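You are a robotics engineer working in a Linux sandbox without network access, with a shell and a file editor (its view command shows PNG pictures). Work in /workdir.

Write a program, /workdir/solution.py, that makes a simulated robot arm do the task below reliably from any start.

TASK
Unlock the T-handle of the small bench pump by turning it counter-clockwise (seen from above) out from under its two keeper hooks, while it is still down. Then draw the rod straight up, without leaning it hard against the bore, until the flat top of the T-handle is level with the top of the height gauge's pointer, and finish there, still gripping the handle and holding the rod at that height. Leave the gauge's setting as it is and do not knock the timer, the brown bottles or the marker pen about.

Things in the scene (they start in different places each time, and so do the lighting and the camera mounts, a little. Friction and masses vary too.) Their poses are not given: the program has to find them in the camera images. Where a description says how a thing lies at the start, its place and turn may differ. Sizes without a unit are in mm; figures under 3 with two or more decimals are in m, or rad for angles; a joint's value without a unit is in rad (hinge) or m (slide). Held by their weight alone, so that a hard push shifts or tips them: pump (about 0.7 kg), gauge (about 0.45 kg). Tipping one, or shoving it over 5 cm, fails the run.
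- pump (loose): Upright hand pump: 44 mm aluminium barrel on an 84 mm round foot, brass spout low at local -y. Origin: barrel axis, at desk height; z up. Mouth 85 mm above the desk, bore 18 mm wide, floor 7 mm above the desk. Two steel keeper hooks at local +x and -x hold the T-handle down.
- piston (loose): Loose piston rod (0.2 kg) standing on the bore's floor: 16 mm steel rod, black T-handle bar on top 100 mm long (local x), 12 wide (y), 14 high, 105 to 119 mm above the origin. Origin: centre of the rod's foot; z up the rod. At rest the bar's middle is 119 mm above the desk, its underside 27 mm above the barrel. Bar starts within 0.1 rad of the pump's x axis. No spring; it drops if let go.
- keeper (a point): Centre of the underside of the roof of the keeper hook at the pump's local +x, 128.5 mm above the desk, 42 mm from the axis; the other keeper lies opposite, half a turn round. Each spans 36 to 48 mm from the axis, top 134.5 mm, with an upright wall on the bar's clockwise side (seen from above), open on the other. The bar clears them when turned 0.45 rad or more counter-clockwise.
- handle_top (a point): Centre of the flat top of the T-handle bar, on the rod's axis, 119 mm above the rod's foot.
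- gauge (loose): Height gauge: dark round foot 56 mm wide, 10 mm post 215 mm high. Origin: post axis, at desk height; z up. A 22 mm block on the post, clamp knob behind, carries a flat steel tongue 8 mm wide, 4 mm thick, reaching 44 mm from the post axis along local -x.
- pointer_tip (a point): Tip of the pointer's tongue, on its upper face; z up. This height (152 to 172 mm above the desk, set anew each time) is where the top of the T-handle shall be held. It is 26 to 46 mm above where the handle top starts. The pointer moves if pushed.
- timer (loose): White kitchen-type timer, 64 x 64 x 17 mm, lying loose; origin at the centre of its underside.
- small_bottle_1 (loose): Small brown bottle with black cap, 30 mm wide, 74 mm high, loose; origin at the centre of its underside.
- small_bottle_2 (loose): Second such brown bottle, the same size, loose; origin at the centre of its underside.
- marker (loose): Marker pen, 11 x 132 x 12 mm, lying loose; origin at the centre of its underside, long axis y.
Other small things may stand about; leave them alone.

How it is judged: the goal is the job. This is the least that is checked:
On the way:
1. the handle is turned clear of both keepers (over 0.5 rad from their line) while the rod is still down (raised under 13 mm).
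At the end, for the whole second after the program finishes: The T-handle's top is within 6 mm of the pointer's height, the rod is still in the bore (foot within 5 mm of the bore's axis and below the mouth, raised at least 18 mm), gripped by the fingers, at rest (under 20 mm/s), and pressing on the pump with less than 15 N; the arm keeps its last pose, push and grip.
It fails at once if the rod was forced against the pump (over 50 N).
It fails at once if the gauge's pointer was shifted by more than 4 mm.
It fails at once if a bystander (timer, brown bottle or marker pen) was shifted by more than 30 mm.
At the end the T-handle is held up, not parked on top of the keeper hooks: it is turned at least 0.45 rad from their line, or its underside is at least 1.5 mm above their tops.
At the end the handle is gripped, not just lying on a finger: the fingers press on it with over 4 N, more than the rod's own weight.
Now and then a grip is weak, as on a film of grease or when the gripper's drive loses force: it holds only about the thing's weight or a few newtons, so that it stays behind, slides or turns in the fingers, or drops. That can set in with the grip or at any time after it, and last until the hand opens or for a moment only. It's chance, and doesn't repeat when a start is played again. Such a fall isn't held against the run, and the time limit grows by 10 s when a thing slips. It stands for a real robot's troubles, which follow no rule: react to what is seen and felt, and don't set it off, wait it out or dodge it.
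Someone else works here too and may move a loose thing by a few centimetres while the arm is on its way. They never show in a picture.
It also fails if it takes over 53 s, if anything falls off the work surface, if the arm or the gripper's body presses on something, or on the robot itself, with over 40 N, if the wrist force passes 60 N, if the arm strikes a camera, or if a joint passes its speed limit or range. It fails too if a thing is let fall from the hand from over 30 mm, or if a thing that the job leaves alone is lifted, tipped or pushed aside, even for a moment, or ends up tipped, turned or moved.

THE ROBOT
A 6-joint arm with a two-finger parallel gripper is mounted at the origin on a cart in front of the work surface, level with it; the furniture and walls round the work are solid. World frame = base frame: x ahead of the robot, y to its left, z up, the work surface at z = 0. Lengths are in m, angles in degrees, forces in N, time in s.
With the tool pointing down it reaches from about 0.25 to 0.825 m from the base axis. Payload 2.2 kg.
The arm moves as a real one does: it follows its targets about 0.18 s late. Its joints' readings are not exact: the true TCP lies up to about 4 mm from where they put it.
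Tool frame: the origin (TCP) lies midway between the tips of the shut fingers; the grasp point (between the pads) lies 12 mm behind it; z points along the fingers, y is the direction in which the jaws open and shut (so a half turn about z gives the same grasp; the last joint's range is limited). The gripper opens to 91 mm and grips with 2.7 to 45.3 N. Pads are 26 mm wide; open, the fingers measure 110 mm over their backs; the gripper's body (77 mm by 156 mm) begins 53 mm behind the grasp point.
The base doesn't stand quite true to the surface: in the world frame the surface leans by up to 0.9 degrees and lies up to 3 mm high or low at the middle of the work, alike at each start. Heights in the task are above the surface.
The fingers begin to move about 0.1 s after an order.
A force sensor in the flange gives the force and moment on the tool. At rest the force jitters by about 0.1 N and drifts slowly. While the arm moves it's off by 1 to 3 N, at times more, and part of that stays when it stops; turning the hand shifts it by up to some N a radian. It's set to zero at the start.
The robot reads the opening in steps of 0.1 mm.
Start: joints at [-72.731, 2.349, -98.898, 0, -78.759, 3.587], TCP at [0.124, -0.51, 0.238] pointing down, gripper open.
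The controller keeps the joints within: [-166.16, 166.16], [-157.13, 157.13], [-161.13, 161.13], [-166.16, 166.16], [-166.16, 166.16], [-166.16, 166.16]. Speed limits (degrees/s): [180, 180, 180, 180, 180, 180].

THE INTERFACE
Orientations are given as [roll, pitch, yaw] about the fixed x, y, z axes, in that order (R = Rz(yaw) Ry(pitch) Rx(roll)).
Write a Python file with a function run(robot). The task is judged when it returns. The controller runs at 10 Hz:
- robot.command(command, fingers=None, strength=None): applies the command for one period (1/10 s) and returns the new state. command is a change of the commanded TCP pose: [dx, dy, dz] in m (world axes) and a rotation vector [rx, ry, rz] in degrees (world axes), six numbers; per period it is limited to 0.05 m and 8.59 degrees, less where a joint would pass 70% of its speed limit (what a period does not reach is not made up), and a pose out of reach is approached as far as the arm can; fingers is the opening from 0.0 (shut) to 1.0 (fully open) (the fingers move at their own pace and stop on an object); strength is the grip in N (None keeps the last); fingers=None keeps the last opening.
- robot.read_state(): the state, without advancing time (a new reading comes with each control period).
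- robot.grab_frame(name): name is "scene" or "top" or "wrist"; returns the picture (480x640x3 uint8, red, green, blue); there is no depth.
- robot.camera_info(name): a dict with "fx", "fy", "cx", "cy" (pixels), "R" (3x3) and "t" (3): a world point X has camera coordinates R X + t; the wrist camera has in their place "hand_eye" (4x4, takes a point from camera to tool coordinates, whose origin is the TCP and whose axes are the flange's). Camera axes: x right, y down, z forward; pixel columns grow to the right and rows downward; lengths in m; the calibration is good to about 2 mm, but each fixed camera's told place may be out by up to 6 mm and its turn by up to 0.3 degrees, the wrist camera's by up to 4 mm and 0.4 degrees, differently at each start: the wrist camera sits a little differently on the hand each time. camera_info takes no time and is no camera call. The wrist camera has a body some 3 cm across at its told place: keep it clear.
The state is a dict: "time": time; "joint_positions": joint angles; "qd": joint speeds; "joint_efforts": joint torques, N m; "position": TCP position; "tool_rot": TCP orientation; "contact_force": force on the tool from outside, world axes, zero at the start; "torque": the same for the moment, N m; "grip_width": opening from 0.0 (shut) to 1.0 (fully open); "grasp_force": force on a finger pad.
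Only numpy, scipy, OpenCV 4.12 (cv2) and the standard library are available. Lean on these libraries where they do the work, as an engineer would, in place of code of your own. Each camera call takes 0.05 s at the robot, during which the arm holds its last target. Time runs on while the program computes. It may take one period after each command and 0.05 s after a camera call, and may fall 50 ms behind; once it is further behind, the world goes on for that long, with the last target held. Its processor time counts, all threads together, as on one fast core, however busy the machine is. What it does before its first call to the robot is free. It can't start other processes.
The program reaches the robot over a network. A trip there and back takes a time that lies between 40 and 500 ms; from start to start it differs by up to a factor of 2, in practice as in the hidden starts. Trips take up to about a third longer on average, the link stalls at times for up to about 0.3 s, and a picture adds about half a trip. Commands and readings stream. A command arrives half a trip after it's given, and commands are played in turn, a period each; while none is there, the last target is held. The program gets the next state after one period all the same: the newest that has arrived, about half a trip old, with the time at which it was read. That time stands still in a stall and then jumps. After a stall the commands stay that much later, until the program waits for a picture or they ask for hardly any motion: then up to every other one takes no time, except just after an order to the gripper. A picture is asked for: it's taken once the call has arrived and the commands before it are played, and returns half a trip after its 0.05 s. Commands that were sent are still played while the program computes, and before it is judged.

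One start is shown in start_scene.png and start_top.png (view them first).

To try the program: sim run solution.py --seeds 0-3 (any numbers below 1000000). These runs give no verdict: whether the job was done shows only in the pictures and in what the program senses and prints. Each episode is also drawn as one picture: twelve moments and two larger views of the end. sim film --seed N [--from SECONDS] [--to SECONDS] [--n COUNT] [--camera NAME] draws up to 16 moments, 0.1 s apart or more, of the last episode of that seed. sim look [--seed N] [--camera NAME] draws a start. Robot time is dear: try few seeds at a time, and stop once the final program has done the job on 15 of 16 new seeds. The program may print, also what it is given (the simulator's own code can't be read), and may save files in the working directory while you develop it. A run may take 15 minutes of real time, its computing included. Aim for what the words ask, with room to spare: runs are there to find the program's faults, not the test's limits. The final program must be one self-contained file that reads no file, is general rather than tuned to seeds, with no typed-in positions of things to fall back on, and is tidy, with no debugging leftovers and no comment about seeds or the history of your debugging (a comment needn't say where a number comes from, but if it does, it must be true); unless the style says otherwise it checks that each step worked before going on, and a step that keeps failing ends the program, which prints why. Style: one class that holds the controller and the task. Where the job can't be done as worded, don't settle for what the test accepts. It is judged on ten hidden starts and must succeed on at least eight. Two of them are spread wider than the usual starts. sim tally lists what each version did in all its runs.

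View /workdir/start_scene.png

View /workdir/start_top.png

```bash
cd /workdir; ls -la; sim --help; sim run --help; sim look --help; sim film --help; nproc; python3 -c "import cv2, scipy, numpy; print(cv2.__version__, scipy.__version__, numpy.__version__)"
```

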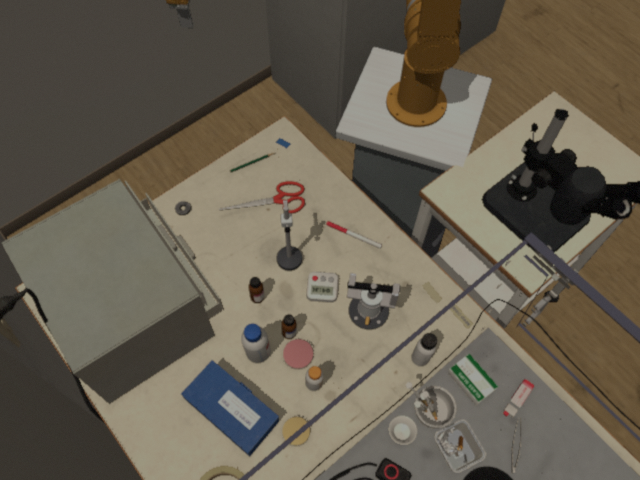

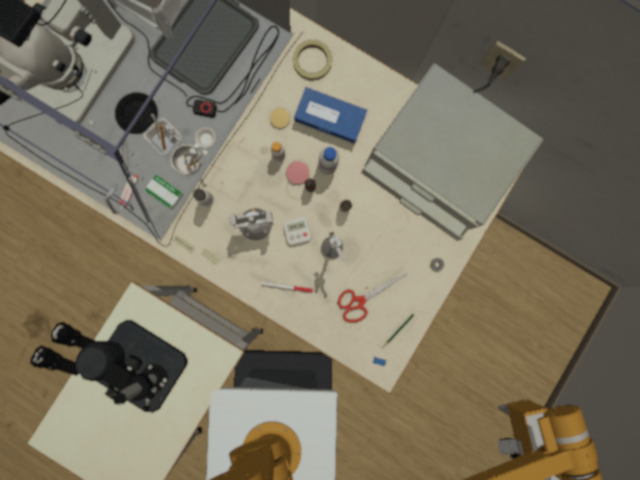

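```text
total 784
drwxr-xr-x  3 agent agent   4096 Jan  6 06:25 .
drwxr-xr-x 23 root  root    4096 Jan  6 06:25 ..
drwxr-xr-x  2 agent agent   4096 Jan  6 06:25 pics
-rw-r--r--  1 agent agent 408454 Jan  1  1970 start_scene.png
-rw-r--r--  1 agent agent 380163 Jan  1  1970 start_top.png
usage: sim [-h] {run,look,film,tally} ...

positional arguments:
  {run,look,film,tally}

options:
  -h, --help            show this help message and exit
usage: sim run [-h] [--seeds SEEDS] [--film] program

positional arguments:
  program

options:
  -h, --help     show this help message and exit
  --seeds SEEDS
  --film
usage: sim look [-h] [--seed SEED] [--camera CAMERA]

options:
  -h, --help       show this help message and exit
  --seed SEED
  --camera CAMERA
usage: sim film [-h] [--seed SEED] [--from START] [--to STOP] [--n N]
                [--camera CAMERA]

options:
  -h, --help       show this help message and exit
  --seed SEED
  --from START
  --to STOP
  --n N
  --camera CAMERA
4
4.12.0 1.16.1 2.3.5
```

```bash
cd /workdir; for s in 0 1 2 3 4 5; do sim look --seed $s; done; sim look --seed 0 --camera wrist; ls pics; sim tally
```

```text
picture: /workdir/pics/look_1.png
picture: /workdir/pics/look_2.png
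picture: /workdir/pics/look_3.png
picture: /workdir/pics/look_4.png
picture: /workdir/pics/look_5.png
picture: /workdir/pics/look_6.png
picture: /workdir/pics/look_7.png
look_1.png
look_2.png
look_3.png
look_4.png
look_5.png
look_6.png
look_7.png
no runs yet
```

```bash
cd /workdir; python3 -c "
import cv2,numpy as np
ims=[cv2.imread(f'pics/look_{i}.png') for i in range(1,8)]
print([i.shape for i in ims])
cv2.imwrite('m.png',np.vstack([np.hstack(ims[0:3]),np.hstack(ims[3:6])]))
"
```

View /workdir/m.png

View /workdir/pics/look_7.png

```text
[(480, 640, 3), (480, 640, 3), (480, 640, 3), (480, 640, 3), (480, 640, 3), (480, 640, 3), (480, 640, 3)]
```

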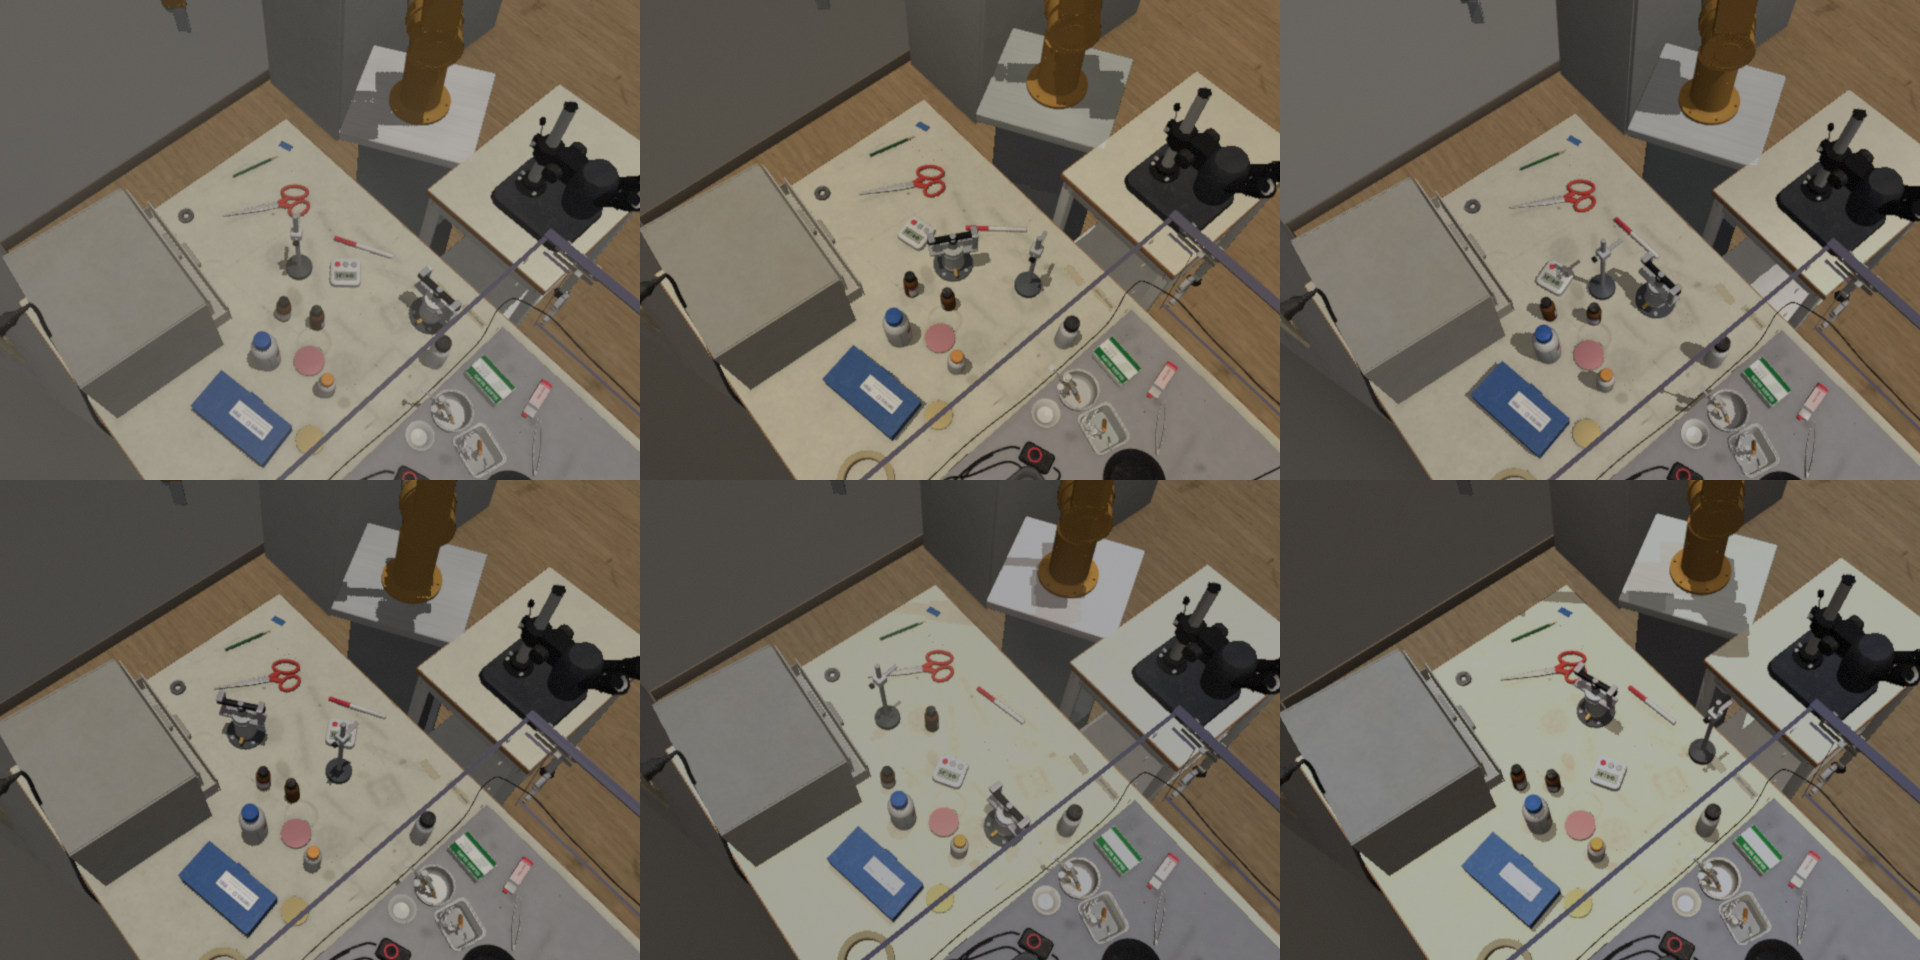

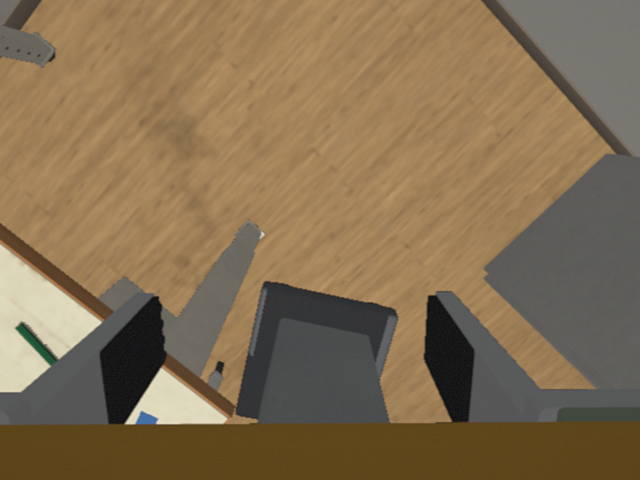

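```bash
cd /workdir; mkdir -p d; cat > probe.py <<'E'
import numpy as np, cv2, pickle, time
np.set_printoptions(precision=4, suppress=True)
def run(robot):
    s=robot.read_state(); print(s)
    D={}
    for n in ("scene","top","wrist"):
        ci=robot.camera_info(n); print(n,ci)
        D[n]=(robot.grab_frame(n),ci); print(robot.read_state()['time'])
    import glob
    pickle.dump(D,open('d/probe%d.pkl'%len(glob.glob('d/probe*')),'wb'))
E
sim run probe.py --seeds 0
```

```text
seed 0: ran (1.9 s)
  peaks (forces smoothed over 0.04 s; joint_speed as a share of its limit): {'wrist_N': 0.01, 'joint_speed': 0.0}
  printed:
    {'time': 0.0, 'joint_positions': array([-72.7311,   2.3854, -98.9528,   0.0077, -78.7581,   3.5864]), 'qd': array([ 0.0492, -0.0118, -0.0773, -0.0297, -0.0282,  0.008 ]), 'joint_efforts': array([ -0.0451, -13.9014,  12.7267,  -0.4663,  -0.037 ,   0.002 ]), 'position': array([ 0.1241, -0.5097,  0.2376]), 'tool_rot': array([-179.9985,    0.0966,  -76.3191]), 'contact_force': array([0., 0., 0.]), 'torque': array([-0.0001, -0.0012,  0.0007]), 'grasp_force': 0.0, 'grip_width': 1.000131406044678}
    scene {'fx': 628.6616893328383, 'fy': 628.6616893328383, 'cx': 315.78816951534844, 'cy': 245.09311315070948, 'R': array([[-0.3161,  0.9486, -0.0145],
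           [ 0.8385,  0.2722, -0.4721],
           [-0.4439, -0.1614, -0.8814]]), 't': array([ 0.2447, -0.3459,  1.5393])}
    0.15
    top {'fx': 558.238724207925, 'fy': 558.238724207925, 'cx': 313.85229469672464, 'cy': 241.0191014058453, 'R': array([[ 0.0026, -1.    ,  0.0075],
           [-0.9948, -0.0034, -0.1021],
           [ 0.1022, -0.0072, -0.9947]]), 't': array([-0.0617,  0.5537,  1.3832])}
    0.3417
    wrist {'fx': 461.5347209925787, 'fy': 461.5347209925787, 'cx': 319.921182080704, 'cy': 242.504222485378, 'hand_eye': array([[ 0.0004, -0.9685, -0.2491,  0.0666],
           [ 1.    ,  0.0003,  0.0002,  0.0099],
           [-0.0002, -0.2491,  0.9685, -0.1502],
           [ 0.    ,  0.    ,  0.    ,  1.    ]])}
    0.55
1 run
```

```bash
cd /workdir; cat > v.py <<'E'
import pickle,cv2,numpy as np
D=pickle.load(open('d/probe0.pkl','rb'))
a=D['scene'][0][160:400,220:540,::-1]; b=D['top'][0][110:350,120:440,::-1]
cv2.imwrite('m.png',np.hstack([cv2.resize(x,None,fx=3,fy=3,interpolation=cv2.INTER_CUBIC) for x in (a,b)]))
for n in ('scene','top'):
    c=D[n][1]; print(-c['R'].T@c['t'])
E
python3 v.py
```

View /workdir/m.png

```text
[1.05070612 0.11042062 1.19702297]
[ 0.40964728 -0.04985376  1.43296309]
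```

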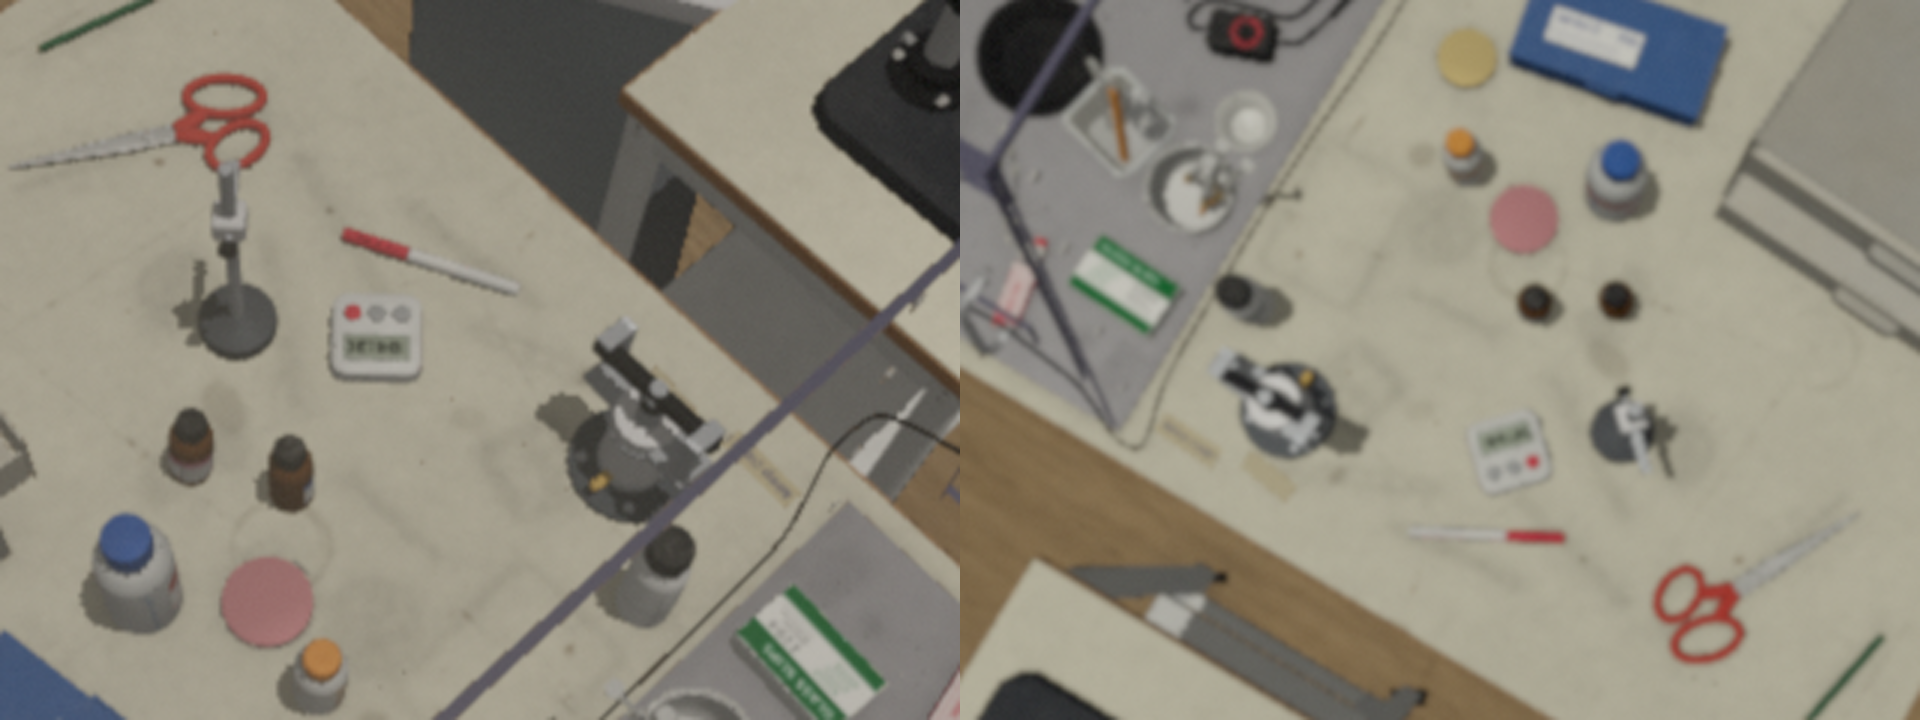

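```bash
cd /workdir; cat > v.py <<'E'
import pickle,cv2,numpy as np
np.set_printoptions(precision=3,suppress=True)
D=pickle.load(open('d/probe0.pkl','rb'))
def ray(n,u,v):
    c=D[n][1]; return -c['R'].T@c['t'], c['R'].T@np.array([(u-c['cx'])/c['fx'],(v-c['cy'])/c['fy'],1])
def tri(a,b):
    o1,d1=ray('scene',*a);o2,d2=ray('top',*b)
    s=np.linalg.lstsq(np.c_[d1,-d2],o2-o1,rcond=None)[0]; return (o1+s[0]*d1+o2+s[1]*d2)/2, np.linalg.norm(o1+s[0]*d1-o2-s[1]*d2)
S=lambda u,v:(220+u/3,160+v/3); T=lambda u,v:(120+(u-960)/3,110+v/3)
print('pump',tri(S(657,390),T(1268,397)), tri(S(617,335),T(1222,363)),tri(S(705,435),T(1305,432)))
print('gauge',tri(S(237,320),T(1622,430)),tri(S(229,218),T(1631,415)))
print('hood',tri((549,233),T(992,172)))
print('bottle',tri(S(670,552),T(1234,292)))
def pl(n,u,v,z=0):
    o,d=ray(n,u,v);return o+d*(z-o[2])/d[2]
print('hood foot',pl('top',*T(1115,425)))
print('box',tri((202,293),T(1757,145)))
cv2.imwrite('m.png',np.hstack([cv2.resize(D[n][0][:,:,::-1],None,fx=1.5,fy=1.5) for n in ('scene','top')]))
E
python3 v.py
```

View /workdir/m.png

```text
pump (array([0.538, 0.157, 0.14 ]), np.float64(0.008345696997871051)) (array([0.557, 0.148, 0.248]), np.float64(0.04301753620087194)) (array([0.516, 0.17 , 0.041]), np.float64(0.06624739309089972))
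gauge (array([ 0.522, -0.124,  0.029]), np.float64(0.007438228543216265)) (array([ 0.522, -0.123,  0.173]), np.float64(0.006749136172285893))
hood (array([0.62 , 0.245, 0.541]), np.float64(0.007170967492412735))
bottle (array([0.625, 0.19 , 0.11 ]), np.float64(0.008090359014390853))
hood foot [0.528 0.305 0.   ]
box (array([ 0.714, -0.215,  0.242]), np.float64(0.001009450663044581))
```

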